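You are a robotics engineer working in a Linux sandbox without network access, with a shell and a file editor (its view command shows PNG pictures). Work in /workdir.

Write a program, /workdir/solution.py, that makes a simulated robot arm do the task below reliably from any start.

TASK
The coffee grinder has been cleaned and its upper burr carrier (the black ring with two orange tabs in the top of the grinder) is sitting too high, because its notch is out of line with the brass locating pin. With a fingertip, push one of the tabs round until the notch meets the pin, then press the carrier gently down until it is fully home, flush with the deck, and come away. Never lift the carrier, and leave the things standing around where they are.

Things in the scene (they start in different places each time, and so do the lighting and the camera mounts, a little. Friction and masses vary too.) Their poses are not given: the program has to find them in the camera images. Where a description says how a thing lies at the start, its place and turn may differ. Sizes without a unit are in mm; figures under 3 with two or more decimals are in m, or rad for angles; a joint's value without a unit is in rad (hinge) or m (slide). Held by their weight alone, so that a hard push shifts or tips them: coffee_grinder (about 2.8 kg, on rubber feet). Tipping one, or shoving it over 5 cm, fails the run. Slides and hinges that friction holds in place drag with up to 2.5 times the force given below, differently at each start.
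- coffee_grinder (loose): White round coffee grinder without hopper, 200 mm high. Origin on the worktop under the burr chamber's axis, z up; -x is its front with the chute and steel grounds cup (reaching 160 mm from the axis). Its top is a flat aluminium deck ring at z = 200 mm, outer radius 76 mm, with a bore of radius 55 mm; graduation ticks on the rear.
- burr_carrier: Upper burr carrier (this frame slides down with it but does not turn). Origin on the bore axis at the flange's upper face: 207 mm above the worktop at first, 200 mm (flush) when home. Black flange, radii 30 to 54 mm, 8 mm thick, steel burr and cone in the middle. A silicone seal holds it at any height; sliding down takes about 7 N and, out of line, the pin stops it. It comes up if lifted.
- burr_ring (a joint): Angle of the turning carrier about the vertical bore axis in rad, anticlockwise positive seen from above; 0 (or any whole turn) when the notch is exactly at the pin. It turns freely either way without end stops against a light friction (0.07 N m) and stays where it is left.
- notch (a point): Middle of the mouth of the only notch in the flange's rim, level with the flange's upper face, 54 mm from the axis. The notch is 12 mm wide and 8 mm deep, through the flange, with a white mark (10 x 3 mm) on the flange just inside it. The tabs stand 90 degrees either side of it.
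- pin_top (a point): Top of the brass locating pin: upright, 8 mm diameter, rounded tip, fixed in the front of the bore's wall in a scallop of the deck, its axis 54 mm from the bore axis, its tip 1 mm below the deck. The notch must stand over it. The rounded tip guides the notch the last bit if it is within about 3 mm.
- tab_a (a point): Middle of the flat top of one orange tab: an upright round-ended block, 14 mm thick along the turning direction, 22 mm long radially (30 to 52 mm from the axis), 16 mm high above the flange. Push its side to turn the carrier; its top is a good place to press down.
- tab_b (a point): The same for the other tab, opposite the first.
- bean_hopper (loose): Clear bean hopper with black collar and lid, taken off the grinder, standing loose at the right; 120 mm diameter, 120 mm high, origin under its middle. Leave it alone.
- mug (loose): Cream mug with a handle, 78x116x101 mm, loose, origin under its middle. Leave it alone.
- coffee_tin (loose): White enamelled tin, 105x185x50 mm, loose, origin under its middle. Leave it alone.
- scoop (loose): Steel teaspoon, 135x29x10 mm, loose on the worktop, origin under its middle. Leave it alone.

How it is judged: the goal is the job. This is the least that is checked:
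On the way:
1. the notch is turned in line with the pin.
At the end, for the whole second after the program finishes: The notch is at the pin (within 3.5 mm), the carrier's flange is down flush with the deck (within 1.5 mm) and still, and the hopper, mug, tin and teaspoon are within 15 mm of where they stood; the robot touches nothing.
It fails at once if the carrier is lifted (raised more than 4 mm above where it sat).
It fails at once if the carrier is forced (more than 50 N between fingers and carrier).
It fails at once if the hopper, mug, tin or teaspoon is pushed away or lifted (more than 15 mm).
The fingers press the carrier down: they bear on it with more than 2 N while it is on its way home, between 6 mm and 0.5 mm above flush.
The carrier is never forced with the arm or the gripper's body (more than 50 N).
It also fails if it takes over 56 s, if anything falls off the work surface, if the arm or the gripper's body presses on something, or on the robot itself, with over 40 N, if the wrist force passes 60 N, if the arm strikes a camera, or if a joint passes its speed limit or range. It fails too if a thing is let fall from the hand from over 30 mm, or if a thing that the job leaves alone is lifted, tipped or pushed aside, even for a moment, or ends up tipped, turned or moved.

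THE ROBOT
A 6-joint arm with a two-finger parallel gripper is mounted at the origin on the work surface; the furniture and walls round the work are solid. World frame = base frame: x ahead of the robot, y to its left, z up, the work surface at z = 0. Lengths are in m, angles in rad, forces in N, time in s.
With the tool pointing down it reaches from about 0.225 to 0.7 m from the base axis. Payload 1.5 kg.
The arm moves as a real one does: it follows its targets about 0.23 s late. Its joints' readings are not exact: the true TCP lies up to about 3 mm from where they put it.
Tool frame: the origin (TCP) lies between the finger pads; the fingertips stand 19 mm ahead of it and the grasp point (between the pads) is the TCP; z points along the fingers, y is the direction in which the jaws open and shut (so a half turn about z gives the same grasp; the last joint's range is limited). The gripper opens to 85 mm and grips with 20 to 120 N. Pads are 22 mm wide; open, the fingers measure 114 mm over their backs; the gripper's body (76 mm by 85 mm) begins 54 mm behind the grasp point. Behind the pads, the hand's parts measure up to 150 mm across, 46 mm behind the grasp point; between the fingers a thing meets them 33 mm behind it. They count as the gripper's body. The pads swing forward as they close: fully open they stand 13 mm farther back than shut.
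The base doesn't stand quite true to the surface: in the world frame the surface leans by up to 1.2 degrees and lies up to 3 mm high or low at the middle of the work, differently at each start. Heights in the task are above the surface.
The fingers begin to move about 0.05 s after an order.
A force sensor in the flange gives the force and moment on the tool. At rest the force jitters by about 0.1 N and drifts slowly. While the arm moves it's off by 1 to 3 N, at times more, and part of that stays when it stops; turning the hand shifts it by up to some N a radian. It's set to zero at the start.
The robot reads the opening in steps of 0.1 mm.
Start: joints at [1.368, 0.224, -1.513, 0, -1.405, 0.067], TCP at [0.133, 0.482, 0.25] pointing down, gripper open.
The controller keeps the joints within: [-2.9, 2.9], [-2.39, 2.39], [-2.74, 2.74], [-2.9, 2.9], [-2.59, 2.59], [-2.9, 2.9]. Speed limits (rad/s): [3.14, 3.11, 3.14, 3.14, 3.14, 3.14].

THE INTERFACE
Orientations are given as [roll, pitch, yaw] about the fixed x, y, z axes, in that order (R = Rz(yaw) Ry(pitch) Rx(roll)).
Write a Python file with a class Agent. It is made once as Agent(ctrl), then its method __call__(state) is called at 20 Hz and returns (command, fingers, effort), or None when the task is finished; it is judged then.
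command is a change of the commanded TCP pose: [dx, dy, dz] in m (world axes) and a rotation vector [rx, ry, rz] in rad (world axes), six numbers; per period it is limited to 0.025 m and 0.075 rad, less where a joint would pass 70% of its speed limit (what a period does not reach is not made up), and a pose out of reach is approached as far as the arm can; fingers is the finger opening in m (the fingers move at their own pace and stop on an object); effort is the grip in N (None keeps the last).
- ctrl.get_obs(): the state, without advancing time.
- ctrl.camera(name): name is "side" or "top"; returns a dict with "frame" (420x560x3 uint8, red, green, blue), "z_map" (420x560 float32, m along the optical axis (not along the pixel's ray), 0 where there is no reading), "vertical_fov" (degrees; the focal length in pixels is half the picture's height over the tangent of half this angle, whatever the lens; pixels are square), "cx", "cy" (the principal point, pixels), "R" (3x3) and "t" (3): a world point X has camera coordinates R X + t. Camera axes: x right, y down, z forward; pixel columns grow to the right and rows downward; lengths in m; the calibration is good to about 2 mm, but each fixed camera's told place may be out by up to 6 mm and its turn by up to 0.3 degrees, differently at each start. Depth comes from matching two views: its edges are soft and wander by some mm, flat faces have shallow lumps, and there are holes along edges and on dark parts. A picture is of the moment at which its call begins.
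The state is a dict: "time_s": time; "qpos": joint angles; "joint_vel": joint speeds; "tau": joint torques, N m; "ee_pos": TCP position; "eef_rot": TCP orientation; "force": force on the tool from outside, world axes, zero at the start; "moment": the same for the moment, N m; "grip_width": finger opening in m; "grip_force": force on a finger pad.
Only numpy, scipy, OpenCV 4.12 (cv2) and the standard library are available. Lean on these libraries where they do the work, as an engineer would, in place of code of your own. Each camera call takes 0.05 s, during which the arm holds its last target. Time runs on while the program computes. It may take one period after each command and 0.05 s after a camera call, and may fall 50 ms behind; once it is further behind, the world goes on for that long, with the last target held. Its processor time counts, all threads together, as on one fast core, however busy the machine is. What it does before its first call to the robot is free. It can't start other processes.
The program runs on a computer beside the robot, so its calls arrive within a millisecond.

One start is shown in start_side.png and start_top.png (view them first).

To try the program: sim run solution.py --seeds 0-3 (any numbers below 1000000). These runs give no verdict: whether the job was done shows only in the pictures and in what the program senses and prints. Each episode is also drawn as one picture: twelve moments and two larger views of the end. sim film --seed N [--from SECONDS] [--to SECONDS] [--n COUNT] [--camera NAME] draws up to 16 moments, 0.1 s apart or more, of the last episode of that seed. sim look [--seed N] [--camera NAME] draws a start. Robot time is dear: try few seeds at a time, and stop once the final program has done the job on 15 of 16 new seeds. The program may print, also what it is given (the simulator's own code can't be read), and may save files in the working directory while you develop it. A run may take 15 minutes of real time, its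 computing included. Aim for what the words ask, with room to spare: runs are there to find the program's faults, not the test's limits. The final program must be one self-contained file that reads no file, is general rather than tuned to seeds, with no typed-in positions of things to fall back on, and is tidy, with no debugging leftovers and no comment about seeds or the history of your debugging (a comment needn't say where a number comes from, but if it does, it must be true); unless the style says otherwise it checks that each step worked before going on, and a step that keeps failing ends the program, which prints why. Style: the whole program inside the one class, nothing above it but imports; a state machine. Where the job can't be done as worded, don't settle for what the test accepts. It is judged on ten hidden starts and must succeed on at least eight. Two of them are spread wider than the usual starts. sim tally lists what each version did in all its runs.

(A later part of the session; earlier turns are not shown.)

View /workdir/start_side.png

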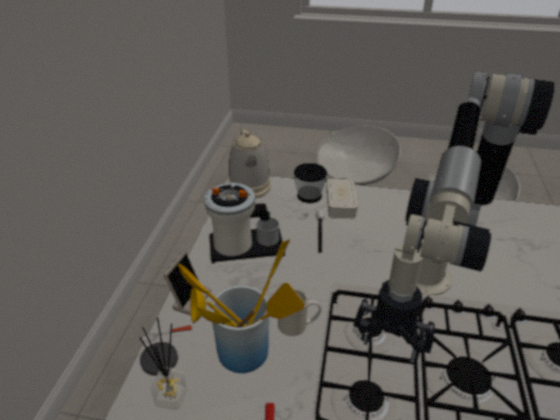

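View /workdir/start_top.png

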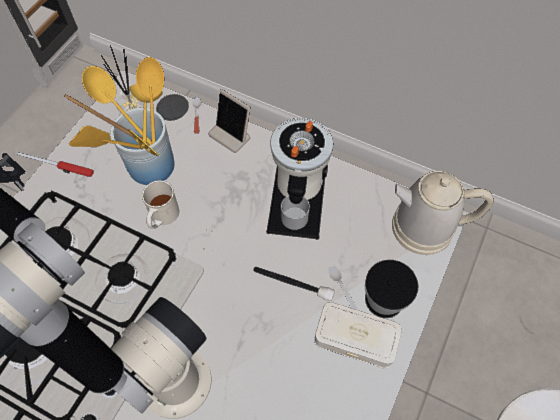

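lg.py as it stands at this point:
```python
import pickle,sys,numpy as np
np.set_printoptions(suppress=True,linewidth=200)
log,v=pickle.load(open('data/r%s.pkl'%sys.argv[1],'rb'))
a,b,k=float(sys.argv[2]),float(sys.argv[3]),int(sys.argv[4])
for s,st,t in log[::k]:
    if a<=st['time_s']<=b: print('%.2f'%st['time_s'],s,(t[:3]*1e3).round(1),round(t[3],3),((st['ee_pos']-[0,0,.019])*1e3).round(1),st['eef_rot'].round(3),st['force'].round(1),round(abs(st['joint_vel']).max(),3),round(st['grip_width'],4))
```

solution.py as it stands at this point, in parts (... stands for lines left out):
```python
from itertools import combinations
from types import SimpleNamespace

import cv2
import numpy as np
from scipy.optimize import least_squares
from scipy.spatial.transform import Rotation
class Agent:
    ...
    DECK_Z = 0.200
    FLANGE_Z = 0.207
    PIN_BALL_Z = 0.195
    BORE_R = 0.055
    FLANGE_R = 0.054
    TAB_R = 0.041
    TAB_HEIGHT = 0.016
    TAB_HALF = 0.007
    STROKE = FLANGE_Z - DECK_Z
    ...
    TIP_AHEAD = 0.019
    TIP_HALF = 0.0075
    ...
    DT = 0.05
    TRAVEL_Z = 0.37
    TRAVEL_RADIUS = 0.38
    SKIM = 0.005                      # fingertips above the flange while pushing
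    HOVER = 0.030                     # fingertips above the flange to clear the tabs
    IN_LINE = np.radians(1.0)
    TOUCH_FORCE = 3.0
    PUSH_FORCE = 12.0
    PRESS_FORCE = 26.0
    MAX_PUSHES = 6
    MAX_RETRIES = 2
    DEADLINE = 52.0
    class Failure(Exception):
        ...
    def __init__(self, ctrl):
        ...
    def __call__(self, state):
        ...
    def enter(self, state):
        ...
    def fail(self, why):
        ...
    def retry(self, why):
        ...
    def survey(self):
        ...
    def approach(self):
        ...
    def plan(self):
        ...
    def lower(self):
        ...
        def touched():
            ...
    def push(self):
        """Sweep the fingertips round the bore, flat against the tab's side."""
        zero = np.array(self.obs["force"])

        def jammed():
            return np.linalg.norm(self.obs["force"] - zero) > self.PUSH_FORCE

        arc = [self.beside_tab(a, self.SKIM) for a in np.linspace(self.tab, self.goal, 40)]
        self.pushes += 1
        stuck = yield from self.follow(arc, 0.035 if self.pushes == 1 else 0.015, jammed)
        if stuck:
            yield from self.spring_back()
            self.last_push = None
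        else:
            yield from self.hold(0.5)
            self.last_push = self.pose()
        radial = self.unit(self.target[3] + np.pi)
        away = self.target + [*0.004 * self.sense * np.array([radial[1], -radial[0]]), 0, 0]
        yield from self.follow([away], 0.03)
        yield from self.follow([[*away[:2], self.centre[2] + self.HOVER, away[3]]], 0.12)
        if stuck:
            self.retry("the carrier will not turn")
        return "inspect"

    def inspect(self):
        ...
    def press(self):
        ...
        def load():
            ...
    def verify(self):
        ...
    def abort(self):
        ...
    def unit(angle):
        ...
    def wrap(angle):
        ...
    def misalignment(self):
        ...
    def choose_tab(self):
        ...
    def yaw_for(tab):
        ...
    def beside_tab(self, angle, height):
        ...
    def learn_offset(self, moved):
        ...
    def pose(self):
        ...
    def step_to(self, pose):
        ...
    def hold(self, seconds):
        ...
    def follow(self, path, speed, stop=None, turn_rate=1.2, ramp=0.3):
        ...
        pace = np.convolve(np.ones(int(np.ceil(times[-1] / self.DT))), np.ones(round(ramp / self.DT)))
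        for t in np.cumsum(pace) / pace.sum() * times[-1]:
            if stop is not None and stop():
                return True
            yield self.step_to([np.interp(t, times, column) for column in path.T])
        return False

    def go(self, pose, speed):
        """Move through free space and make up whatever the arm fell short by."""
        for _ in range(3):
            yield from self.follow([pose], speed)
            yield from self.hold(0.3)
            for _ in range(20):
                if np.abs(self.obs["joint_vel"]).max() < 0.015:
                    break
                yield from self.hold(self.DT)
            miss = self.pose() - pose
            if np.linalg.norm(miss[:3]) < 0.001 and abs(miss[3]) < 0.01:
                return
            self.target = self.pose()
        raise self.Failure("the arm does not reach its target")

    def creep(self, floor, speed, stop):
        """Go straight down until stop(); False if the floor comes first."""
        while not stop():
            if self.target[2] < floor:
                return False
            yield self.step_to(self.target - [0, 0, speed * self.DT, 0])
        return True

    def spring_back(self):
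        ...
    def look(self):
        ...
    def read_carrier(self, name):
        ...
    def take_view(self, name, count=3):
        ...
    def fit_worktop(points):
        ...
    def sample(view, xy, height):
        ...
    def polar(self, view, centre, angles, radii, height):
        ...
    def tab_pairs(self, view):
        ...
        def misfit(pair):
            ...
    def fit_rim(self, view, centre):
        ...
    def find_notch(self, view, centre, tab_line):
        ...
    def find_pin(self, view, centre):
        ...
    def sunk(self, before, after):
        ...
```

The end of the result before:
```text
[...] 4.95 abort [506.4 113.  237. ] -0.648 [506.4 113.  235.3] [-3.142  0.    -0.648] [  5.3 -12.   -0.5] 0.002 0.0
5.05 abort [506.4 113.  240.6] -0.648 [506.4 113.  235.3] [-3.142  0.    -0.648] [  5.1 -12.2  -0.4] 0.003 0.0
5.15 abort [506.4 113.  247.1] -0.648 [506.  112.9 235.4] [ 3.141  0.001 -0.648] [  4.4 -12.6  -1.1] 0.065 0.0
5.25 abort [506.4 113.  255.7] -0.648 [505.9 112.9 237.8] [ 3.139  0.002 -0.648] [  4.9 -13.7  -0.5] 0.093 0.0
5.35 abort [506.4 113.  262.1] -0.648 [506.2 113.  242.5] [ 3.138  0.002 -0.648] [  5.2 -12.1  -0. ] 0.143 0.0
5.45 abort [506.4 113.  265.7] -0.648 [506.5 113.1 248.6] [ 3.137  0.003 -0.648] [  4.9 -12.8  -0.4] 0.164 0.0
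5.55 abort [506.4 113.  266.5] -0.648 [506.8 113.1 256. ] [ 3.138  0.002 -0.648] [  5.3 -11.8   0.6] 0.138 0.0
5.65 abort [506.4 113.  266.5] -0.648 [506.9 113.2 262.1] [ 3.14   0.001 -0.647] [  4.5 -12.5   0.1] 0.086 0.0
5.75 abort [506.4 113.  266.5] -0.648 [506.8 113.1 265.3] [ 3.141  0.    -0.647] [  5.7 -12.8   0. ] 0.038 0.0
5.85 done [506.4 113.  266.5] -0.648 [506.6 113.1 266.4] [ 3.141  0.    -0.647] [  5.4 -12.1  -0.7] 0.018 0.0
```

```bash
cd /workdir; python3 - <<'E'
s=open('solution.py').read()
a=s.index('    def go(self'); b=s.index('    def creep(')
s=s[:a]+'''    def go(self, pose, speed):
        """Move through free space and wait until the arm is there and still."""
        yield from self.follow([pose], speed)
        for _ in range(40):
            miss = self.pose() - pose
            if (np.linalg.norm(miss[:3]) < 0.0025 and abs(miss[3]) < 0.02
                    and np.abs(self.obs["joint_vel"]).max() < 0.02):
                return
            yield from self.hold(self.DT)
        raise self.Failure("the arm does not reach its target")

'''+s[b:]
s=s.replace('''        zero = np.array(self.obs["force"])

        def jammed():
            return np.linalg.norm(self.obs["force"] - zero) > self.PUSH_FORCE
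''','''        recent = deque(maxlen=10)     # the sensor's zero moves as the hand turns

        def jammed():
            recent.append(np.array(self.obs["force"]))
            return np.linalg.norm(recent[-1] - recent[0]) > self.PUSH_FORCE
''').replace('from itertools','from collections import deque\nfrom itertools')
open('solution.py','w').write(s)
E
cat solution.py wrap.txt > dev.py; sim run dev.py --seeds 0;  python3 lg.py 23268 3.5 40 2
```

```text
seed 0: ran (28.35 s)
  peaks (forces smoothed over 0.04 s; joint_speed as a share of its limit): {'wrist_N': 27.47, 'joint_speed': 0.29}
  printed:
      t=0.1 approach [530.6  76.3 206.5] [159.5]
      t=2.5 plan [530.6  76.3 206.5] [159.5]
      t=2.5 lower [530.6  76.3 206.5] [159.5]
      t=7.2 push [530.6  76.3 211.3] [159.5]
      t=10.9 inspect [530.6  76.3 211.3] [159.5]
    push 1: notch -11.8 degrees from the pin
      t=11.9 plan [527.4  78.3 211.3] [159.5 160.2]
      t=11.9 lower [527.4  78.3 211.3] [159.5 160.2]
      t=14.4 push [527.4  78.3 211.3] [159.5 160.2]
      t=17.2 inspect [527.4  78.3 211.3] [159.5 160.2]
    push 2: notch -0.2 degrees from the pin
      t=18.2 plan [524.8  74.9 211.3] [159.5 160.2 160.4]
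      t=18.2 press [524.8  74.9 211.3] [159.5 160.2 160.4]
    press: 25 N, 9.7 mm
      t=25.8 verify [524.8  74.9 211.3] [159.5 160.2 160.4]
    verify: down 6.9 mm, notch +1.9
      t=26.9 done [524.8  74.9 211.3] [159.5 160.2 160.4 158. ]
    tag 23268
seed 0 drawn, picture: /workdir/pics/film_8_0.png
1 run
3.55 lower [506.6 112.6 236.5] -0.648 [507.3 111.7 239.9] [-3.139 -0.002 -0.646] [  4.8 -12.2  -0.6] 0.045 0.0
3.65 lower [506.6 112.6 236. ] -0.648 [507.  112.3 238.6] [-3.14  -0.001 -0.648] [  4.9 -12.5  -0.8] 0.017 0.0
3.75 lower [506.6 112.6 235. ] -0.648 [506.9 112.6 237.9] [-3.141 -0.001 -0.648] [  5.1 -12.3  -1.1] 0.01 0.0
3.85 lower [506.6 112.6 234. ] -0.648 [506.9 112.8 237.3] [-3.141 -0.    -0.648] [  5.1 -12.8  -0.2] 0.016 0.0
3.95 lower [506.6 112.6 233. ] -0.648 [506.8 112.8 236.3] [-3.141 -0.    -0.648] [  4.8 -12.3  -0.3] 0.02 0.0
4.05 lower [506.6 112.6 232. ] -0.648 [506.7 112.9 235.3] [-3.141 -0.    -0.648] [  4.9 -12.   -0.3] 0.024 0.0
4.15 lower [506.6 112.6 231. ] -0.648 [506.7 112.9 234.3] [-3.141  0.    -0.648] [  5.1 -12.   -0. ] 0.025 0.0
4.25 lower [506.6 112.6 230. ] -0.648 [506.7 112.9 233.2] [-3.141  0.    -0.648] [  5.8 -12.4   0.2] 0.025 0.0
4.35 lower [506.6 112.6 229. ] -0.648 [506.7 112.9 232.2] [-3.142  0.    -0.648] [  5.2 -12.7  -1. ] 0.022 0.0
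4.45 lower [506.6 112.6 228. ] -0.648 [506.7 112.9 231.2] [-3.142  0.    -0.648] [  5.3 -12.3  -1. ] 0.022 0.0
4.55 lower [506.6 112.6 227. ] -0.648 [506.7 112.9 230.2] [-3.142  0.    -0.648] [  5.5 -12.3  -0.1] 0.024 0.0
4.65 lower [506.6 112.6 226. ] -0.648 [506.7 112.9 229.2] [-3.142  0.    -0.648] [  5.  -12.6  -0.3] 0.022 0.0
4.75 lower [506.6 112.6 225. ] -0.648 [506.7 112.9 228.2] [-3.142  0.    -0.648] [  4.9 -12.9   0.1] 0.024 0.0
4.85 lower [506.6 112.6 224. ] -0.648 [506.7 112.9 227.2] [-3.142  0.    -0.648] [  5.1 -12.9  -0.4] 0.023 0.0
4.95 lower [506.6 112.6 223. ] -0.648 [506.7 112.9 226.2] [-3.142  0.    -0.648] [  5.1 -12.2  -0.6] 0.021 0.0
5.05 lower [506.6 112.6 222. ] -0.648 [506.7 112.9 225.2] [-3.142  0.    -0.648] [  4.9 -12.6  -0.2] 0.021 0.0
5.15 lower [506.6 112.6 221. ] -0.648 [506.7 112.9 224.2] [-3.142  0.    -0.648] [  4.3 -12.9  -0.5] 0.02 0.0
5.25 lower [506.6 112.6 220. ] -0.648 [506.7 112.9 223.2] [-3.142  0.    -0.648] [  4.7 -13.5   0.2] 0.021 0.0
5.35 lower [506.6 112.6 219. ] -0.648 [506.7 112.9 222.2] [-3.142  0.    -0.648] [  5.1 -12.2   0.2] 0.024 0.0
5.45 lower [506.6 112.6 218. ] -0.648 [506.7 112.9 221.2] [-3.142  0.    -0.648] [  5.  -12.8   0.2] 0.021 0.0
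5.55 lower [506.6 112.6 217. ] -0.648 [506.7 112.9 220.2] [-3.142  0.    -0.648] [  5.3 -12.6   0.3] 0.02 0.0
5.65 lower [506.6 112.6 216. ] -0.648 [506.7 112.9 219.2] [-3.142  0.    -0.648] [  4.7 -12.5   0. ] 0.022 0.0
5.75 lower [506.6 112.6 215. ] -0.648 [506.7 112.9 218.2] [-3.142  0.    -0.648] [  5.6 -12.9  -0. ] 0.022 0.0
5.85 lower [506.6 112.6 214. ] -0.648 [506.7 112.9 217.2] [-3.142  0.    -0.648] [  5.4 -12.2  -0.4] 0.023 0.0
5.95 lower [506.6 112.6 213. ] -0.648 [506.7 112.9 216.2] [-3.142  0.    -0.648] [  5.9 -12.7  -0.3] 0.022 0.0
6.05 lower [506.6 112.6 212. ] -0.648 [506.7 112.9 215.2] [-3.142  0.    -0.648] [  5.1 -12.3  -0.2] 0.025 0.0
6.15 lower [506.6 112.6 211. ] -0.648 [506.7 112.9 214.2] [-3.142  0.    -0.648] [  5.5 -12.   -0.4] 0.021 0.0
6.25 lower [506.6 112.6 210. ] -0.648 [506.7 112.9 213.2] [-3.142  0.    -0.648] [  5.3 -12.5  -0.5] 0.02 0.0
6.35 lower [506.6 112.6 209. ] -0.648 [506.7 112.9 212.2] [-3.142  0.    -0.648] [  5.5 -12.   -0.1] 0.02 0.0
6.45 lower [506.8 112.9 212.3] -0.648 [506.8 112.9 211.3] [-3.141  0.    -0.648] [  5.  -11.9   2.7] 0.02 -0.0
6.55 lower [506.7 112.8 213. ] -0.648 [506.8 112.9 211. ] [-3.141 -0.    -0.648] [  3.6 -12.    6.8] 0.003 0.0
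6.65 lower [506.7 112.7 214.3] -0.648 [506.8 112.9 211. ] [-3.141 -0.    -0.648] [  3.6 -11.9   6.8] 0.003 0.0
6.75 lower [506.7 112.7 215.6] -0.648 [506.8 112.9 211. ] [-3.141 -0.    -0.648] [  3.8 -11.7   7.2] 0.004 0.0
6.85 lower [506.6 112.6 216.3] -0.648 [506.8 112.9 211. ] [-3.141 -0.    -0.648] [  3.8 -11.9   7. ] 0.002 0.0
6.95 lower [506.6 112.6 216.3] -0.648 [506.7 112.9 211.2] [-3.142  0.    -0.648] [  5.8 -11.8   5.3] 0.018 -0.0
7.05 lower [506.6 112.6 216.3] -0.648 [506.1 112.7 211.7] [ 3.14   0.002 -0.648] [  5.  -12.8   0.1] 0.078 0.0
7.15 lower [506.6 112.6 216.3] -0.648 [505.7 112.6 212.7] [ 3.138  0.003 -0.648] [  4.9 -12.    0.4] 0.032 0.0
7.25 push [505.9 112.1 216.3] -0.629 [506.2 112.7 213.9] [ 3.139  0.002 -0.648] [  5.4 -12.   -1. ] 0.023 0.0
7.35 push [504.3 111.  216.3] -0.583 [506.4 112.8 214.4] [ 3.139  0.002 -0.648] [  5.7 -12.3  -0.4] 0.009 0.0
7.45 push [501.9 109.  216.3] -0.51 [506.3 112.8 214.9] [ 3.139  0.002 -0.634] [  5.7 -12.6  -1.3] 0.225 0.0
7.55 push [499.4 106.6 216.3] -0.431 [506.5 112.8 217.2] [-3.14  -0.001 -0.601] [  6.  -11.3  -0.6] 0.433 0.0
7.65 push [497.1 104.1 216.3] -0.353 [505.5 112.5 219.1] [-3.138 -0.003 -0.545] [  5.6 -12.   -0.3] 0.624 0.0
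7.75 push [495.  101.3 216.3] -0.274 [502.5 111.6 219.1] [-3.139 -0.002 -0.475] [  5.6 -10.7  -0.1] 0.72 0.0
7.85 push [493.2  98.5 216.3] -0.195 [499.6 109.7 219. ] [-3.141 -0.001 -0.4  ] [  7.1 -10.3   0.2] 0.767 0.0
7.95 push [491.5  95.4 216.3] -0.116 [497.  107.1 219. ] [ 3.142  0.    -0.323] [ 5.5 -9.6  0.3] 0.789 0.0
8.05 push [490.1  92.3 216.3] -0.037 [495.  104.6 219.1] [-3.141  0.    -0.244] [ 7.3 -4.2 -1.5] 0.8 -0.0
8.15 push [489.   89.1 216.3] 0.042 [493.1 102.1 219.1] [-3.142  0.001 -0.165] [ 5.6 -4.9 -1. ] 0.807 -0.0
8.25 push [488.1  85.8 216.3] 0.12 [491.3  99.1 219. ] [ 3.141  0.002 -0.086] [ 5.3 -4.4 -0.4] 0.814 -0.0
8.35 push [487.5  82.4 216.3] 0.199 [489.7  95.9 219. ] [ 3.141  0.002 -0.007] [ 3.8 -4.1 -0.1] 0.816 -0.0
8.45 push [487.2  79.  216.3] 0.278 [488.3  92.6 219. ] [3.141 0.003 0.072] [ 2.6 -2.1  0.3] 0.823 -0.0
8.55 push [487.1  75.6 216.3] 0.357 [487.3  89.2 218.9] [3.142 0.004 0.15 ] [ 1.9 -1.8 -0.1] 0.825 -0.0
8.65 push [487.3  72.1 216.3] 0.436 [486.5  85.8 218.8] [-3.141  0.005  0.229] [ 0.3 -3.1  0.1] 0.824 -0.0
8.75 push [487.7  68.7 216.3] 0.515 [486.1  82.3 218.8] [-3.141  0.006  0.308] [ 0.2 -1.   0.8] 0.826 -0.0
8.85 push [488.5  65.4 216.3] 0.594 [486.   78.7 218.8] [-3.14   0.006  0.387] [-2.4 -1.1  0.5] 0.832 -0.0
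8.95 push [489.5  62.1 216.3] 0.672 [486.2  75.2 218.8] [-3.14   0.006  0.465] [-3.9 -2.8  0.8] 0.831 -0.0
9.05 push [490.7  58.9 216.3] 0.751 [486.7  71.8 218.7] [-3.139  0.006  0.544] [-3.1 -2.1  0.8] 0.833 -0.0
9.15 push [492.2  55.8 216.3] 0.83 [487.2  68.3 218.7] [-3.139  0.006  0.622] [-1.9 -1.   1.3] 0.83 -0.0
9.25 push [493.8  53.1 216.3] 0.902 [487.7  64.9 218.8] [-3.138  0.005  0.701] [-1.  -0.6  0.6] 0.832 -0.0
9.35 push [494.9  51.4 216.3] 0.948 [488.2  61.7 218.8] [-3.138  0.005  0.78 ] [ 2.3  1.5 -1.3] 0.812 -0.0
9.45 push [495.4  50.7 216.3] 0.968 [489.2  58.9 218.9] [-3.138  0.004  0.853] [ 0.2  1.5 -1.1] 0.691 -0.0
9.55 push [495.4  50.7 216.3] 0.968 [490.5  56.6 218.8] [-3.138  0.003  0.909] [-1.8  0.1 -1.3] 0.486 -0.0
9.65 push [495.4  50.7 216.3] 0.968 [491.4  55.  218.8] [-3.138  0.003  0.944] [-2.5 -1.6 -0. ] 0.267 -0.0
9.75 push [495.4  50.7 216.3] 0.968 [492.2  53.9 218.6] [-3.138  0.003  0.961] [-2.4 -0.9  0.5] 0.122 -0.0
9.85 push [495.4  50.7 216.3] 0.968 [493.3  52.7 218.3] [-3.139  0.002  0.966] [-2.7 -1.1  3.9] 0.05 -0.0
9.95 push [495.4  50.7 216.3] 0.968 [493.8  52.1 218.2] [-3.14   0.002  0.968] [-2.7 -0.9  4.2] 0.022 -0.0
10.05 push [494.8  51.1 216.3] 0.968 [494.   51.9 218.1] [-3.14   0.002  0.969] [-3.3 -1.   4.2] 0.009 -0.0
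10.15 push [493.7  51.9 216.3] 0.968 [494.1  51.9 218.2] [-3.14   0.001  0.97 ] [-3.  -0.8  4.4] 0.004 -0.0
10.25 push [492.6  52.6 216.3] 0.968 [494.1  51.9 218.2] [-3.14   0.001  0.969] [-3.4 -1.1  4.6] 0.003 -0.0
10.35 push [492.1  53.  216.3] 0.968 [494.1  51.9 218.1] [-3.14   0.001  0.969] [-3.4 -1.5  4.5] 0.004 -0.0
10.45 push [492.1  53.  218.8] 0.968 [494.2  51.9 218.1] [-3.14   0.001  0.969] [-3.6 -1.5  4.5] 0.003 -0.0
10.55 push [492.1  53.  224.6] 0.968 [494.2  51.9 218.2] [-3.14   0.001  0.968] [-3.6 -1.3  4.6] 0.011 -0.0
10.65 push [492.1  53.  233. ] 0.968 [494.2  51.9 218.3] [-3.141  0.001  0.968] [-2.9 -1.3  3.2] 0.012 -0.0
10.75 push [492.1  53.  238.8] 0.968 [493.9  51.8 219.5] [-3.141  0.     0.967] [ 1.4 -0.8 -0.5] 0.077 -0.0
10.85 push [492.1  53.  241.3] 0.968 [493.4  51.8 226.1] [-3.141  0.001  0.966] [ 1.7 -1.  -0.7] 0.175 0.0
10.95 inspect [493.   58.2 243.8] 0.968 [493.5  52.  234. ] [ 3.141 -0.001  0.966] [ 3.2 -1.2 -0.7] 0.131 0.0
11.05 inspect [495.2  70.2 249.6] 0.968 [493.2  52.9 238.9] [ 3.14  -0.001  0.967] [ 3.  -1.  -0.3] 0.089 0.0
11.15 inspect [498.6  89.2 258.8] 0.968 [493.1  56.2 242.6] [ 3.141 -0.001  0.966] [ 1.5 -1.4 -1.5] 0.12 0.0
11.25 inspect [502.3 109.8 268.8] 0.968 [494.3  64.7 249.6] [ 3.138 -0.004  0.966] [ 1.8 -1.1 -0. ] 0.24 0.0
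11.35 inspect [506.  130.5 278.8] 0.968 [497.2  79.1 257.7] [ 3.137 -0.005  0.967] [ 1.2 -1.  -0. ] 0.359 0.0
11.45 inspect [508.7 146.  286.3] 0.968 [500.6  97.2 266.2] [ 3.138 -0.005  0.968] [ 2.4 -1.9 -1.9] 0.433 0.0
11.55 inspect [510.3 154.6 290.5] 0.968 [504.2 116.6 275.6] [ 3.138 -0.005  0.969] [ 1.8 -0.7 -0.9] 0.464 0.0
11.65 inspect [510.6 156.3 291.3] 0.968 [507.3 134.  284. ] [ 3.137 -0.006  0.97 ] [ 3.1 -0.8  1.1] 0.387 0.0
11.75 inspect [510.6 156.3 291.3] 0.968 [509.3 146.6 289.7] [ 3.138 -0.006  0.971] [ 2.4 -1.5  0.3] 0.247 0.0
11.85 inspect [510.6 156.3 291.3] 0.968 [510.2 153.  291.9] [ 3.139 -0.004  0.97 ] [ 2.2 -1.2 -0.1] 0.095 0.0
11.95 lower [510.2 154.6 290.5] 0.966 [510.3 155.1 292. ] [ 3.141 -0.002  0.969] [ 3.6 -0.9 -0.7] 0.035 0.0
12.20 lower [508.5 146.3 286.3] 0.957 [510.6 156.1 292. ] [ 3.141 -0.     0.968] [ 2.8 -0.9 -0.5] 0.004 0.0
12.30 lower [505.3 131.4 278.8] 0.94 [510.6 156.1 292. ] [ 3.141 -0.     0.968] [ 2.3 -0.7 -0.7] 0.002 0.0
12.40 lower [501.1 111.5 268.8] 0.918 [509.3 152.8 288.6] [-3.139  0.004  0.964] [ 1.3  0.5 -1.1] 0.247 0.0
12.50 lower [496.9  91.6 258.8] 0.895 [506.9 141.6 281.6] [-3.138  0.005  0.952] [ 2.7  1.1 -0.4] 0.4 0.0
12.60 lower [493.1  73.4 249.6] 0.874 [503.6 125.4 273.9] [-3.138  0.005  0.933] [3.1 0.7 0.6] 0.446 0.0
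12.70 lower [490.6  61.8 243.8] 0.861 [499.9 107.  265.1] [-3.138  0.005  0.913] [ 2.6 -2.  -0.1] 0.459 0.0
12.80 lower [489.6  56.8 241.3] 0.856 [496.   88.8 256.1] [-3.138  0.005  0.892] [ 2.5 -0.7 -0.5] 0.386 0.0
12.90 lower [489.6  56.8 241.3] 0.856 [492.7  74.2 248.9] [-3.138  0.005  0.875] [ 2.4 -1.6 -1.2] 0.268 0.0
13.00 lower [489.6  56.8 241.3] 0.856 [490.9  64.8 244.6] [-3.139  0.003  0.864] [ 3.4 -1.8 -0.1] 0.14 0.0
13.10 lower [489.6  56.8 241.3] 0.856 [490.2  60.4 243. ] [-3.14   0.002  0.859] [ 3.4 -0.5 -0.5] 0.053 0.0
13.20 lower [489.6  56.8 241.3] 0.856 [490.   58.7 242.4] [-3.141  0.001  0.857] [ 3.  -1.1  0.2] 0.023 0.0
13.30 lower [489.6  56.8 240.3] 0.856 [489.9  58.  242.1] [-3.141  0.     0.857] [ 2.9 -1.9 -0.7] 0.011 0.0
13.40 lower [489.6  56.8 238.1] 0.856 [489.8  57.6 241.9] [-3.141  0.     0.856] [ 2.2 -1.4 -0.1] 0.009 0.0
13.50 lower [489.6  56.8 234.6] 0.856 [489.8  57.4 241.3] [ 3.142 -0.     0.856] [ 2.1 -0.9 -0. ] 0.027 0.0
13.60 lower [489.6  56.8 230.7] 0.856 [489.8  57.3 240. ] [ 3.141 -0.001  0.856] [ 2.8 -1.4 -0.1] 0.052 0.0
13.70 lower [489.6  56.8 226.9] 0.856 [489.7  57.2 237.8] [ 3.141 -0.001  0.856] [ 3.1 -1.6 -0.3] 0.071 0.0
13.80 lower [489.6  56.8 223. ] 0.856 [489.7  57.1 235.1] [ 3.14  -0.002  0.856] [ 3.2 -1.6  0.5] 0.084 0.0
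13.90 lower [489.6  56.8 219.5] 0.856 [489.7  57.1 232.3] [ 3.139 -0.004  0.856] [ 2.1 -0.7  0.5] 0.088 0.0
14.00 lower [489.6  56.8 217.3] 0.856 [489.7  57.1 228.4] [ 3.139 -0.004  0.856] [ 3.1 -0.4  0.8] 0.086 0.0
14.10 lower [489.6  56.8 216.3] 0.856 [489.6  57.1 223.8] [ 3.14  -0.002  0.856] [ 2.6 -0.9  0.8] 0.07 0.0
14.20 lower [489.6  56.8 216.3] 0.856 [489.6  57.1 220.3] [ 3.141 -0.001  0.856] [ 2.9 -1.2 -0.1] 0.049 0.0
14.30 lower [489.6  56.8 216.3] 0.856 [489.6  57.1 218.3] [ 3.142 -0.     0.856] [ 2.8 -1.1 -0. ] 0.026 0.0
14.40 lower [489.6  56.8 216.3] 0.856 [489.6  57.1 217.5] [ 3.142 -0.     0.856] [ 3.2 -1.8 -0.1] 0.009 0.0
14.50 push [489.8  56.5 216.3] 0.864 [489.7  57.1 217.2] [ 3.141 -0.     0.856] [ 3.  -1.4  0.1] 0.007 0.0
14.60 push [490.2  55.8 216.3] 0.883 [489.7  57.1 217.1] [ 3.142 -0.     0.857] [ 3.  -1.5 -0. ] 0.025 0.0
14.70 push [490.9  54.7 216.3] 0.914 [489.7  57.  216.9] [-3.142 -0.     0.863] [ 3.  -1.3 -0.5] 0.097 0.0
14.80 push [491.7  53.5 216.3] 0.947 [489.8  56.3 216.6] [-3.141  0.     0.876] [ 3.  -1.3  0.1] 0.191 0.0
14.90 push [492.5  52.3 216.3] 0.98 [489.9  55.4 216. ] [-3.14   0.001  0.898] [ 2.6 -1.4 -0.3] 0.274 0.0
15.00 push [493.4  51.2 216.3] 1.013 [490.   54.2 215.2] [-3.139  0.002  0.927] [ 2.  -0.9 -0.6] 0.317 0.0
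15.10 push [494.3  50.1 216.3] 1.046 [490.   52.9 214.3] [-3.138  0.004  0.958] [1.9 0.  0.6] 0.333 0.0
15.20 push [495.2  49.  216.3] 1.079 [490.3  51.7 213.6] [-3.137  0.004  0.99 ] [ 2.1 -1.1  0.3] 0.337 0.0
15.30 push [496.2  47.9 216.3] 1.112 [491.3  50.6 213.6] [-3.137  0.004  1.023] [ 0.5 -0.5 -0.4] 0.338 -0.0
15.40 push [497.2  46.9 216.3] 1.145 [492.1  49.6 213.5] [-3.137  0.004  1.056] [-3.4 -0.7  1.6] 0.341 -0.0
15.50 push [498.3  46.  216.3] 1.178 [493.1  48.4 213.5] [-3.137  0.004  1.088] [-4.7 -2.   2.4] 0.339 -0.0
15.60 push [499.1  45.2 216.3] 1.202 [494.3  47.1 213.5] [-3.137  0.004  1.121] [-4.1 -2.4  2. ] 0.342 -0.0
15.70 push [499.6  44.9 216.3] 1.216 [495.4  45.9 213.4] [-3.138  0.004  1.153] [-4.7 -1.7  2.5] 0.319 -0.0
15.80 push [499.7  44.8 216.3] 1.219 [496.5  44.9 213.4] [-3.138  0.004  1.18 ] [-5.3 -1.8  1.3] 0.248 -0.0
15.90 push [499.7  44.8 216.3] 1.219 [497.2  44.3 213.4] [-3.138  0.004  1.2  ] [-5.6 -2.   1.6] 0.154 -0.0
16.00 push [499.7  44.8 216.3] 1.219 [497.6  44.  213.4] [-3.138  0.004  1.21 ] [-5.7 -2.1  1.9] 0.071 -0.0
16.10 push [499.7  44.8 216.3] 1.219 [497.7  43.8 213.4] [-3.138  0.004  1.215] [-5.3 -2.   1.7] 0.03 -0.0
16.20 push [499.7  44.8 216.3] 1.219 [497.8  43.8 213.4] [-3.138  0.004  1.217] [-5.6 -2.4  1.4] 0.011 -0.0
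16.30 push [499.4  44.9 216.3] 1.219 [497.8  43.8 213.4] [-3.138  0.004  1.218] [-5.6 -2.4  1.6] 0.006 -0.0
16.40 push [498.4  45.2 216.3] 1.219 [497.8  43.7 213.4] [-3.138  0.004  1.218] [-6.1 -2.4  1.7] 0.002 -0.0
16.50 push [497.2  45.7 216.3] 1.219 [497.8  43.7 213.4] [-3.139  0.004  1.218] [-5.9 -2.2  1.6] 0.003 -0.0
16.60 push [496.1  46.1 216.3] 1.219 [497.8  43.8 213.4] [-3.138  0.004  1.218] [-5.8 -2.4  1.9] 0.002 -0.0
16.70 push [495.9  46.2 217.1] 1.219 [497.8  43.7 213.4] [-3.138  0.004  1.218] [-5.9 -2.3  1.7] 0.003 -0.0
16.80 push [495.9  46.2 221.3] 1.219 [497.8  43.7 213.4] [-3.138  0.004  1.218] [-5.8 -2.3  1.9] 0.004 -0.0
16.90 push [495.9  46.2 228.8] 1.219 [497.8  43.8 213.8] [-3.139  0.003  1.218] [-4.  -1.5 -1.6] 0.017 -0.0
17.00 push [495.9  46.2 236.3] 1.219 [496.9  43.7 215. ] [-3.138  0.004  1.217] [ 0.8 -0.4 -0.3] 0.092 -0.0
17.10 push [495.9  46.2 240.5] 1.219 [494.8  43.3 220.1] [-3.135  0.005  1.216] [ 0.8  0.1 -0.6] 0.165 0.0
17.20 inspect [496.1  48.  242.1] 1.219 [495.8  44.1 229.3] [-3.139  0.003  1.217] [ 0.6 -0.5 -0.8] 0.148 0.0
17.30 inspect [497.1  57.4 246.3] 1.219 [496.3  45.  236.3] [3.141 0.001 1.218] [-0.1  0.2 -0.3] 0.107 0.0
17.40 inspect [498.8  74.2 253.8] 1.219 [496.3  46.9 240.2] [3.141 0.001 1.218] [-0.1 -0.9 -0.8] 0.086 0.0
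17.50 inspect [501.1  96.6 263.8] 1.219 [496.6  53.  244.9] [3.14  0.001 1.217] [ 0.2 -0.9 -1.4] 0.175 0.0
17.60 inspect [503.4 119.  273.8] 1.219 [498.1  65.5 253.3] [ 3.136 -0.001  1.217] [-0.1  0.1 -2.1] 0.303 0.0
17.70 inspect [505.5 139.6 283. ] 1.219 [500.3  83.5 262. ] [ 3.135 -0.002  1.218] [-1.1  0.1 -0.4] 0.369 0.0
17.80 inspect [506.8 152.7 288.8] 1.219 [502.6 104.2 271.1] [ 3.136 -0.002  1.219] [ 0.7 -0.4  0.5] 0.422 0.0
17.90 inspect [507.4 158.3 291.3] 1.219 [504.8 124.7 280.2] [ 3.135 -0.003  1.22 ] [ 0.6  1.4 -0.7] 0.408 0.0
18.00 inspect [507.4 158.3 291.3] 1.219 [506.4 141.3 287.5] [ 3.135 -0.003  1.221] [-0.4  1.5 -0.2] 0.302 0.0
18.10 inspect [507.4 158.3 291.3] 1.219 [507.2 151.5 291.3] [ 3.136 -0.003  1.222] [-0.4  0.   0.2] 0.156 0.0
18.20 inspect [507.4 158.3 291.3] 1.219 [507.3 155.7 292. ] [ 3.138 -0.001  1.22 ] [-0.3 -0.6 -1.2] 0.055 0.0
18.45 press [507.6 152.7 288.9] 1.219 [507.4 157.8 292. ] [3.141 0.    1.218] [ 0.1 -0.9 -0.1] 0.009 0.0
18.55 press [507.9 139.8 283.4] 1.219 [507.5 157.9 292. ] [3.141 0.    1.218] [ 0.5 -0.7  0.2] 0.003 0.0
18.65 press [508.4 119.5 274.8] 1.219 [507.5 157.2 291.8] [-3.141  0.     1.222] [-0.   1.1  0.3] 0.115 0.0
18.75 press [509.   97.4 265.3] 1.219 [508.  148.9 286.1] [-3.138  0.003  1.224] [0.5 0.6 0.4] 0.262 0.0
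18.85 press [509.6  75.2 255.8] 1.219 [508.3 132.6 278.4] [-3.137  0.003  1.223] [ 0.2  1.  -0.7] 0.346 0.0
18.95 press [510.2  54.9 247.2] 1.219 [508.8 112.6 270.7] [-3.138  0.003  1.221] [ 0.6  0.9 -0.9] 0.389 0.0
19.05 press [510.5  42.  241.7] 1.219 [509.6  91.4 261.9] [-3.138  0.002  1.22 ] [ 0.5 -0.4 -0.4] 0.405 0.0
19.15 press [510.7  36.4 239.3] 1.219 [510.   70.9 253.2] [-3.137  0.003  1.219] [-0.1 -1.4 -0.1] 0.361 0.0
19.25 press [510.7  36.4 239.3] 1.219 [510.2  54.5 246.2] [-3.137  0.003  1.218] [-0.7 -0.3 -0.3] 0.26 0.0
19.35 press [510.7  36.4 239.3] 1.219 [510.5  44.3 242.2] [-3.138  0.002  1.218] [-0.1 -1.1 -2. ] 0.134 0.0
19.45 press [510.7  36.4 239.3] 1.219 [510.7  39.7 240.7] [-3.14   0.001  1.218] [ 0.4  0.4 -0.1] 0.057 0.0
19.55 press [510.7  36.4 239.3] 1.219 [510.8  38.1 240.3] [-3.141  0.     1.219] [ 0.9  0.6 -0.2] 0.023 0.0
19.65 press [510.7  36.4 238.5] 1.219 [510.8  37.5 240.1] [-3.141  0.     1.22 ] [1.  1.1 0.5] 0.01 0.0
19.75 press [510.7  36.4 236.6] 1.219 [510.8  37.2 240. ] [-3.142 -0.     1.22 ] [0.7 0.8 0.5] 0.01 0.0
19.85 press [510.7  36.4 234. ] 1.219 [510.8  37.1 239.5] [ 3.141 -0.     1.22 ] [0.4 0.5 0.1] 0.022 0.0
19.95 press [510.7  36.4 232.1] 1.219 [510.8  36.9 238.4] [ 3.141 -0.     1.219] [0.2 0.1 0.5] 0.04 0.0
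20.05 press [510.7  36.4 231.3] 1.219 [510.8  36.8 236.7] [ 3.14  -0.001  1.219] [ 0.2  0.5 -0.1] 0.05 0.0
20.15 press [510.7  36.4 231.3] 1.219 [510.7  36.8 235.2] [ 3.14  -0.001  1.219] [0.7 0.3 0.3] 0.037 0.0
20.25 press [510.7  36.4 231.3] 1.219 [510.7  36.7 234.2] [ 3.139 -0.001  1.219] [ 0.3  0.2 -0.3] 0.023 0.0
20.35 press [510.7  36.4 231.3] 1.219 [510.7  36.7 233.7] [ 3.139 -0.001  1.219] [ 0.3 -0.1 -0.2] 0.008 0.0
20.45 press [510.7  36.4 230.9] 1.219 [510.8  36.7 233.6] [ 3.139 -0.002  1.219] [ 0.6 -0.2 -0.2] 0.006 0.0
20.55 press [510.7  36.4 230.5] 1.219 [510.8  36.7 233.5] [ 3.139 -0.002  1.219] [ 0.6 -0.3 -0.2] 0.005 0.0
20.65 press [510.7  36.4 230.1] 1.219 [510.8  36.7 232.7] [ 3.14  -0.001  1.219] [ 1.1 -0.1 -0.4] 0.016 0.0
20.75 press [510.7  36.4 229.7] 1.219 [510.8  36.7 231.8] [ 3.141 -0.001  1.219] [0.5 0.2 0.1] 0.011 0.0
20.85 press [510.7  36.4 229.3] 1.219 [510.7  36.7 231.1] [ 3.141 -0.     1.219] [ 0.4 -0.1  0.5] 0.011 0.0
20.95 press [510.7  36.4 228.9] 1.219 [510.7  36.7 230.6] [ 3.141 -0.     1.219] [ 0.1  0.2 -0.1] 0.008 0.0
21.05 press [510.7  36.4 228.5] 1.219 [510.8  36.7 230.2] [ 3.142 -0.     1.219] [0.  0.1 0.1] 0.012 0.0
21.15 press [510.7  36.4 228.1] 1.219 [510.7  36.7 229.8] [ 3.142 -0.     1.219] [0.4 0.3 0.1] 0.011 0.0
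21.25 press [510.7  36.4 227.7] 1.219 [510.7  36.7 229.4] [-3.142 -0.     1.219] [0.4 0.2 0.5] 0.011 0.0
21.35 press [510.7  36.4 227.3] 1.219 [510.7  36.7 228.9] [-3.142 -0.     1.219] [0.  0.3 0.6] 0.009 0.0
21.45 press [510.7  36.4 226.9] 1.219 [510.7  36.7 228.5] [-3.142 -0.     1.219] [0.3 0.7 0.3] 0.009 0.0
21.55 press [510.7  36.4 226.5] 1.219 [510.7  36.7 228.1] [-3.142 -0.     1.219] [-0.  1. -0.] 0.009 0.0
21.65 press [510.7  36.4 226.1] 1.219 [510.7  36.7 227.7] [-3.142 -0.     1.219] [ 0.4  0.9 -0.3] 0.009 0.0
21.75 press [510.7  36.4 225.7] 1.219 [510.7  36.7 227.3] [-3.142 -0.     1.219] [ 0.5  1.3 -0.4] 0.01 0.0
21.85 press [510.7  36.4 225.3] 1.219 [510.7  36.7 226.9] [-3.142 -0.     1.219] [0.9 0.7 0.2] 0.008 0.0
21.95 press [510.7  36.4 224.9] 1.219 [510.8  36.7 226.6] [ 3.142 -0.     1.219] [0.2 0.1 1.8] 0.006 0.0
22.05 press [510.7  36.4 224.5] 1.219 [510.8  36.7 226.5] [ 3.141 -0.     1.219] [-0.5 -0.3  3.7] 0.005 -0.0
22.15 press [510.7  36.4 224.1] 1.219 [510.8  36.7 226.3] [ 3.141 -0.     1.219] [-1.1 -0.9  5.7] 0.007 -0.0
22.25 press [510.7  36.4 223.7] 1.219 [510.8  36.7 226.1] [ 3.141 -0.     1.219] [-1.5 -1.4  6.6] 0.008 -0.0
22.35 press [510.7  36.4 223.3] 1.219 [510.8  36.7 225.8] [ 3.141 -0.     1.219] [-1.3 -0.9  6.6] 0.008 -0.0
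22.45 press [510.7  36.4 222.9] 1.219 [510.8  36.7 225.5] [ 3.141 -0.     1.219] [-1.1 -1.   6.8] 0.012 -0.0
22.55 press [510.7  36.4 222.5] 1.219 [510.8  36.7 225.2] [ 3.141 -0.001  1.219] [-1.2 -1.3  6.4] 0.008 -0.0
22.65 press [510.7  36.4 222.1] 1.219 [510.8  36.7 224.9] [ 3.14  -0.001  1.219] [-1.3 -1.5  6.6] 0.011 -0.0
22.75 press [510.7  36.4 221.7] 1.219 [510.8  36.7 224.6] [ 3.14  -0.001  1.219] [-1.  -1.3  6.6] 0.011 -0.0
22.85 press [510.7  36.4 221.3] 1.219 [510.8  36.7 223.9] [ 3.141 -0.     1.219] [-0.9 -0.8  6.7] 0.013 -0.0
22.95 press [510.7  36.4 220.9] 1.219 [510.8  36.7 223.4] [ 3.141 -0.     1.219] [-1.2 -0.9  6.8] 0.009 -0.0
23.05 press [510.7  36.4 220.5] 1.219 [510.8  36.7 223. ] [ 3.141 -0.     1.219] [-1.5 -1.7  7.3] 0.01 -0.0
23.15 press [510.7  36.4 220.1] 1.219 [510.8  36.7 222.6] [ 3.141 -0.     1.219] [-1.1 -1.5  6.7] 0.01 -0.0
23.25 press [510.7  36.4 219.7] 1.219 [510.8  36.7 222.2] [ 3.141 -0.     1.219] [-1.5 -1.3  7. ] 0.01 -0.0
23.35 press [510.7  36.4 219.3] 1.219 [510.8  36.7 221.8] [ 3.141 -0.     1.219] [-1.3 -1.   6.7] 0.011 -0.0
23.45 press [510.7  36.4 218.9] 1.219 [510.8  36.7 221.4] [ 3.141 -0.     1.219] [-1.6 -1.1  6.8] 0.009 -0.0
23.55 press [510.7  36.4 218.5] 1.219 [510.8  36.7 221. ] [ 3.141 -0.     1.219] [-1.2 -1.   7. ] 0.007 -0.0
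23.65 press [510.7  36.4 218.1] 1.219 [510.8  36.7 220.6] [ 3.141 -0.     1.219] [-1.7 -1.9  6.7] 0.007 -0.0
23.75 press [510.7  36.4 217.7] 1.219 [510.8  36.7 220.2] [ 3.141 -0.     1.219] [-1.9 -1.4  6.7] 0.009 -0.0
23.85 press [510.7  36.4 217.3] 1.219 [510.8  36.7 219.8] [ 3.141 -0.     1.219] [-1.3 -1.3  6.5] 0.009 -0.0
23.95 press [510.7  36.4 216.9] 1.219 [510.8  36.7 219.4] [ 3.141 -0.     1.219] [-1.2 -1.2  6.3] 0.012 -0.0
24.05 press [510.7  36.4 216.5] 1.219 [510.8  36.7 219.1] [ 3.141 -0.     1.219] [-1.5 -1.6  7.5] 0.005 -0.0
24.15 press [510.7  36.4 216.1] 1.219 [510.8  36.6 219. ] [ 3.141 -0.     1.219] [-1.8 -2.2  9.4] 0.006 -0.0
24.25 press [510.7  36.4 215.7] 1.219 [510.8  36.6 218.8] [ 3.141 -0.     1.219] [-1.9 -2.7 11.2] 0.004 -0.0
24.35 press [510.7  36.4 215.3] 1.219 [510.9  36.6 218.7] [ 3.14  -0.     1.219] [-2.4 -3.5 12.8] 0.006 -0.0
24.45 press [510.7  36.4 214.9] 1.219 [510.9  36.5 218.5] [ 3.14  -0.001  1.219] [-3.3 -2.5 14.3] 0.007 -0.0
24.55 press [510.7  36.4 214.5] 1.219 [510.9  36.4 218.4] [ 3.14  -0.001  1.219] [-3.7 -2.1 15.9] 0.002 -0.0
24.65 press [510.7  36.4 214.1] 1.219 [510.9  36.4 218.2] [ 3.14  -0.001  1.219] [-4.7 -2.1 18. ] 0.006 -0.0
24.75 press [510.7  36.4 213.7] 1.219 [511.   36.4 218.1] [ 3.14  -0.001  1.218] [-5.3 -2.4 19.4] 0.007 -0.0
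24.85 press [510.7  36.4 213.3] 1.219 [511.   36.3 218. ] [ 3.139 -0.001  1.218] [-5.3 -2.8 20.9] 0.01 -0.0
24.95 press [510.7  36.4 212.9] 1.219 [511.1  36.3 217.8] [ 3.139 -0.001  1.218] [-5.5 -3.2 22.3] 0.008 -0.0
25.05 press [510.7  36.4 212.5] 1.219 [511.2  36.2 217.7] [ 3.139 -0.001  1.218] [-5.5 -3.7 23.9] 0.01 -0.0
25.15 press [511.3  36.1 218.6] 1.218 [511.3  36.1 217.6] [ 3.138 -0.001  1.218] [-5.8 -4.  25.2] 0.005 -0.0
25.25 press [511.2  36.2 220.4] 1.218 [511.3  36.1 217.5] [ 3.138 -0.002  1.218] [-5.9 -4.3 26.1] 0.002 -0.0
25.35 press [511.1  36.2 224.7] 1.218 [511.3  36.  217.5] [ 3.138 -0.002  1.218] [-5.9 -3.  25.9] 0.003 -0.0
25.45 press [511.   36.3 231.4] 1.219 [511.3  36.1 218.2] [ 3.139 -0.002  1.218] [-3.1 -0.2 16.5] 0.047 -0.0
25.55 press [510.8  36.4 238.2] 1.219 [511.1  36.1 219.6] [ 3.141 -0.001  1.218] [0.6 0.6 0.8] 0.081 -0.0
25.65 press [510.7  36.4 242.5] 1.219 [509.8  35.9 223. ] [-3.137  0.003  1.218] [ 0.2  0.  -0.7] 0.171 0.0
25.75 press [510.7  36.4 244.3] 1.219 [510.5  36.  229.2] [-3.136  0.003  1.218] [-0.3  0.3  0.7] 0.144 0.0
25.85 verify [510.4  41.8 246.4] 1.219 [510.9  36.1 235.6] [-3.137  0.002  1.218] [ 0.2 -0.4 -0.2] 0.106 0.0
25.95 verify [509.8  54.4 251.4] 1.219 [510.9  36.1 240.6] [-3.139  0.001  1.218] [ 1.  -0.3  0.7] 0.071 0.0
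26.05 verify [508.8  74.1 259.3] 1.219 [510.7  38.1 244.2] [-3.14   0.001  1.216] [-0.  -1.1  0. ] 0.12 0.0
26.15 verify [507.7  95.7 267.8] 1.219 [510.2  46.9 248.6] [-3.14   0.001  1.215] [ 0.7 -1.7 -1. ] 0.241 0.0
26.25 verify [506.7 117.2 276.3] 1.219 [509.7  62.5 255.4] [-3.141  0.     1.216] [ 0.2 -1.2  0.1] 0.352 0.0
26.35 verify [505.7 137.  284.2] 1.219 [508.9  81.8 264.8] [ 3.139 -0.002  1.218] [ 1.  -1.5 -0.7] 0.388 0.0
26.45 verify [505.1 149.6 289.2] 1.219 [507.9 102.4 275.1] [ 3.135 -0.005  1.219] [ 0.9 -0.6 -0.4] 0.391 0.0
26.55 verify [504.8 154.9 291.3] 1.219 [507.  122.3 283.4] [ 3.135 -0.006  1.22 ] [ 0.5  0.6 -0.7] 0.342 0.0
26.65 verify [504.8 154.9 291.3] 1.219 [506.1 138.2 289.3] [ 3.135 -0.006  1.221] [0.2 1.3 0.4] 0.247 0.0
26.75 verify [504.8 154.9 291.3] 1.219 [505.5 148.1 291.8] [ 3.137 -0.004  1.221] [ 0.8 -0.7 -0.3] 0.122 0.0
26.85 verify [504.8 154.9 291.3] 1.219 [505.  152.4 292. ] [ 3.14  -0.002  1.22 ] [-0.9 -0.4 -0.4] 0.053 0.0
```

View /workdir/pics/film_8_0.png

```bash
cd /workdir; cat > vw.py <<'E'
import pickle,sys,numpy as np,cv2
from solution import Agent
A=Agent.__new__(Agent); rows=[]
for tag in sys.argv[1:]:
    log,vs=pickle.load(open('data/r%s.pkl'%tag,'rb')); vs=[v for n,v in vs if n=='top']; row=[]
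    for v in vs[:1]+vs[-3:]:
        a,b=A.tab_pairs(v)[0]; c=A.fit_rim(v,(a+b)/2)
        g=np.linspace(-.085,.085,420); xy=c+np.stack(np.meshgrid(-g,-g,indexing='ij'),-1)
        im=A.sample(v,xy,.2)[...,::-1].clip(0,255).astype(np.uint8).copy(); row.append(im)
    rows.append(np.hstack(row+[row[0]*0]*(4-len(row))))
cv2.imwrite('a.png',np.vstack(rows))
E
python3 vw.py 23268
```

View /workdir/a.png

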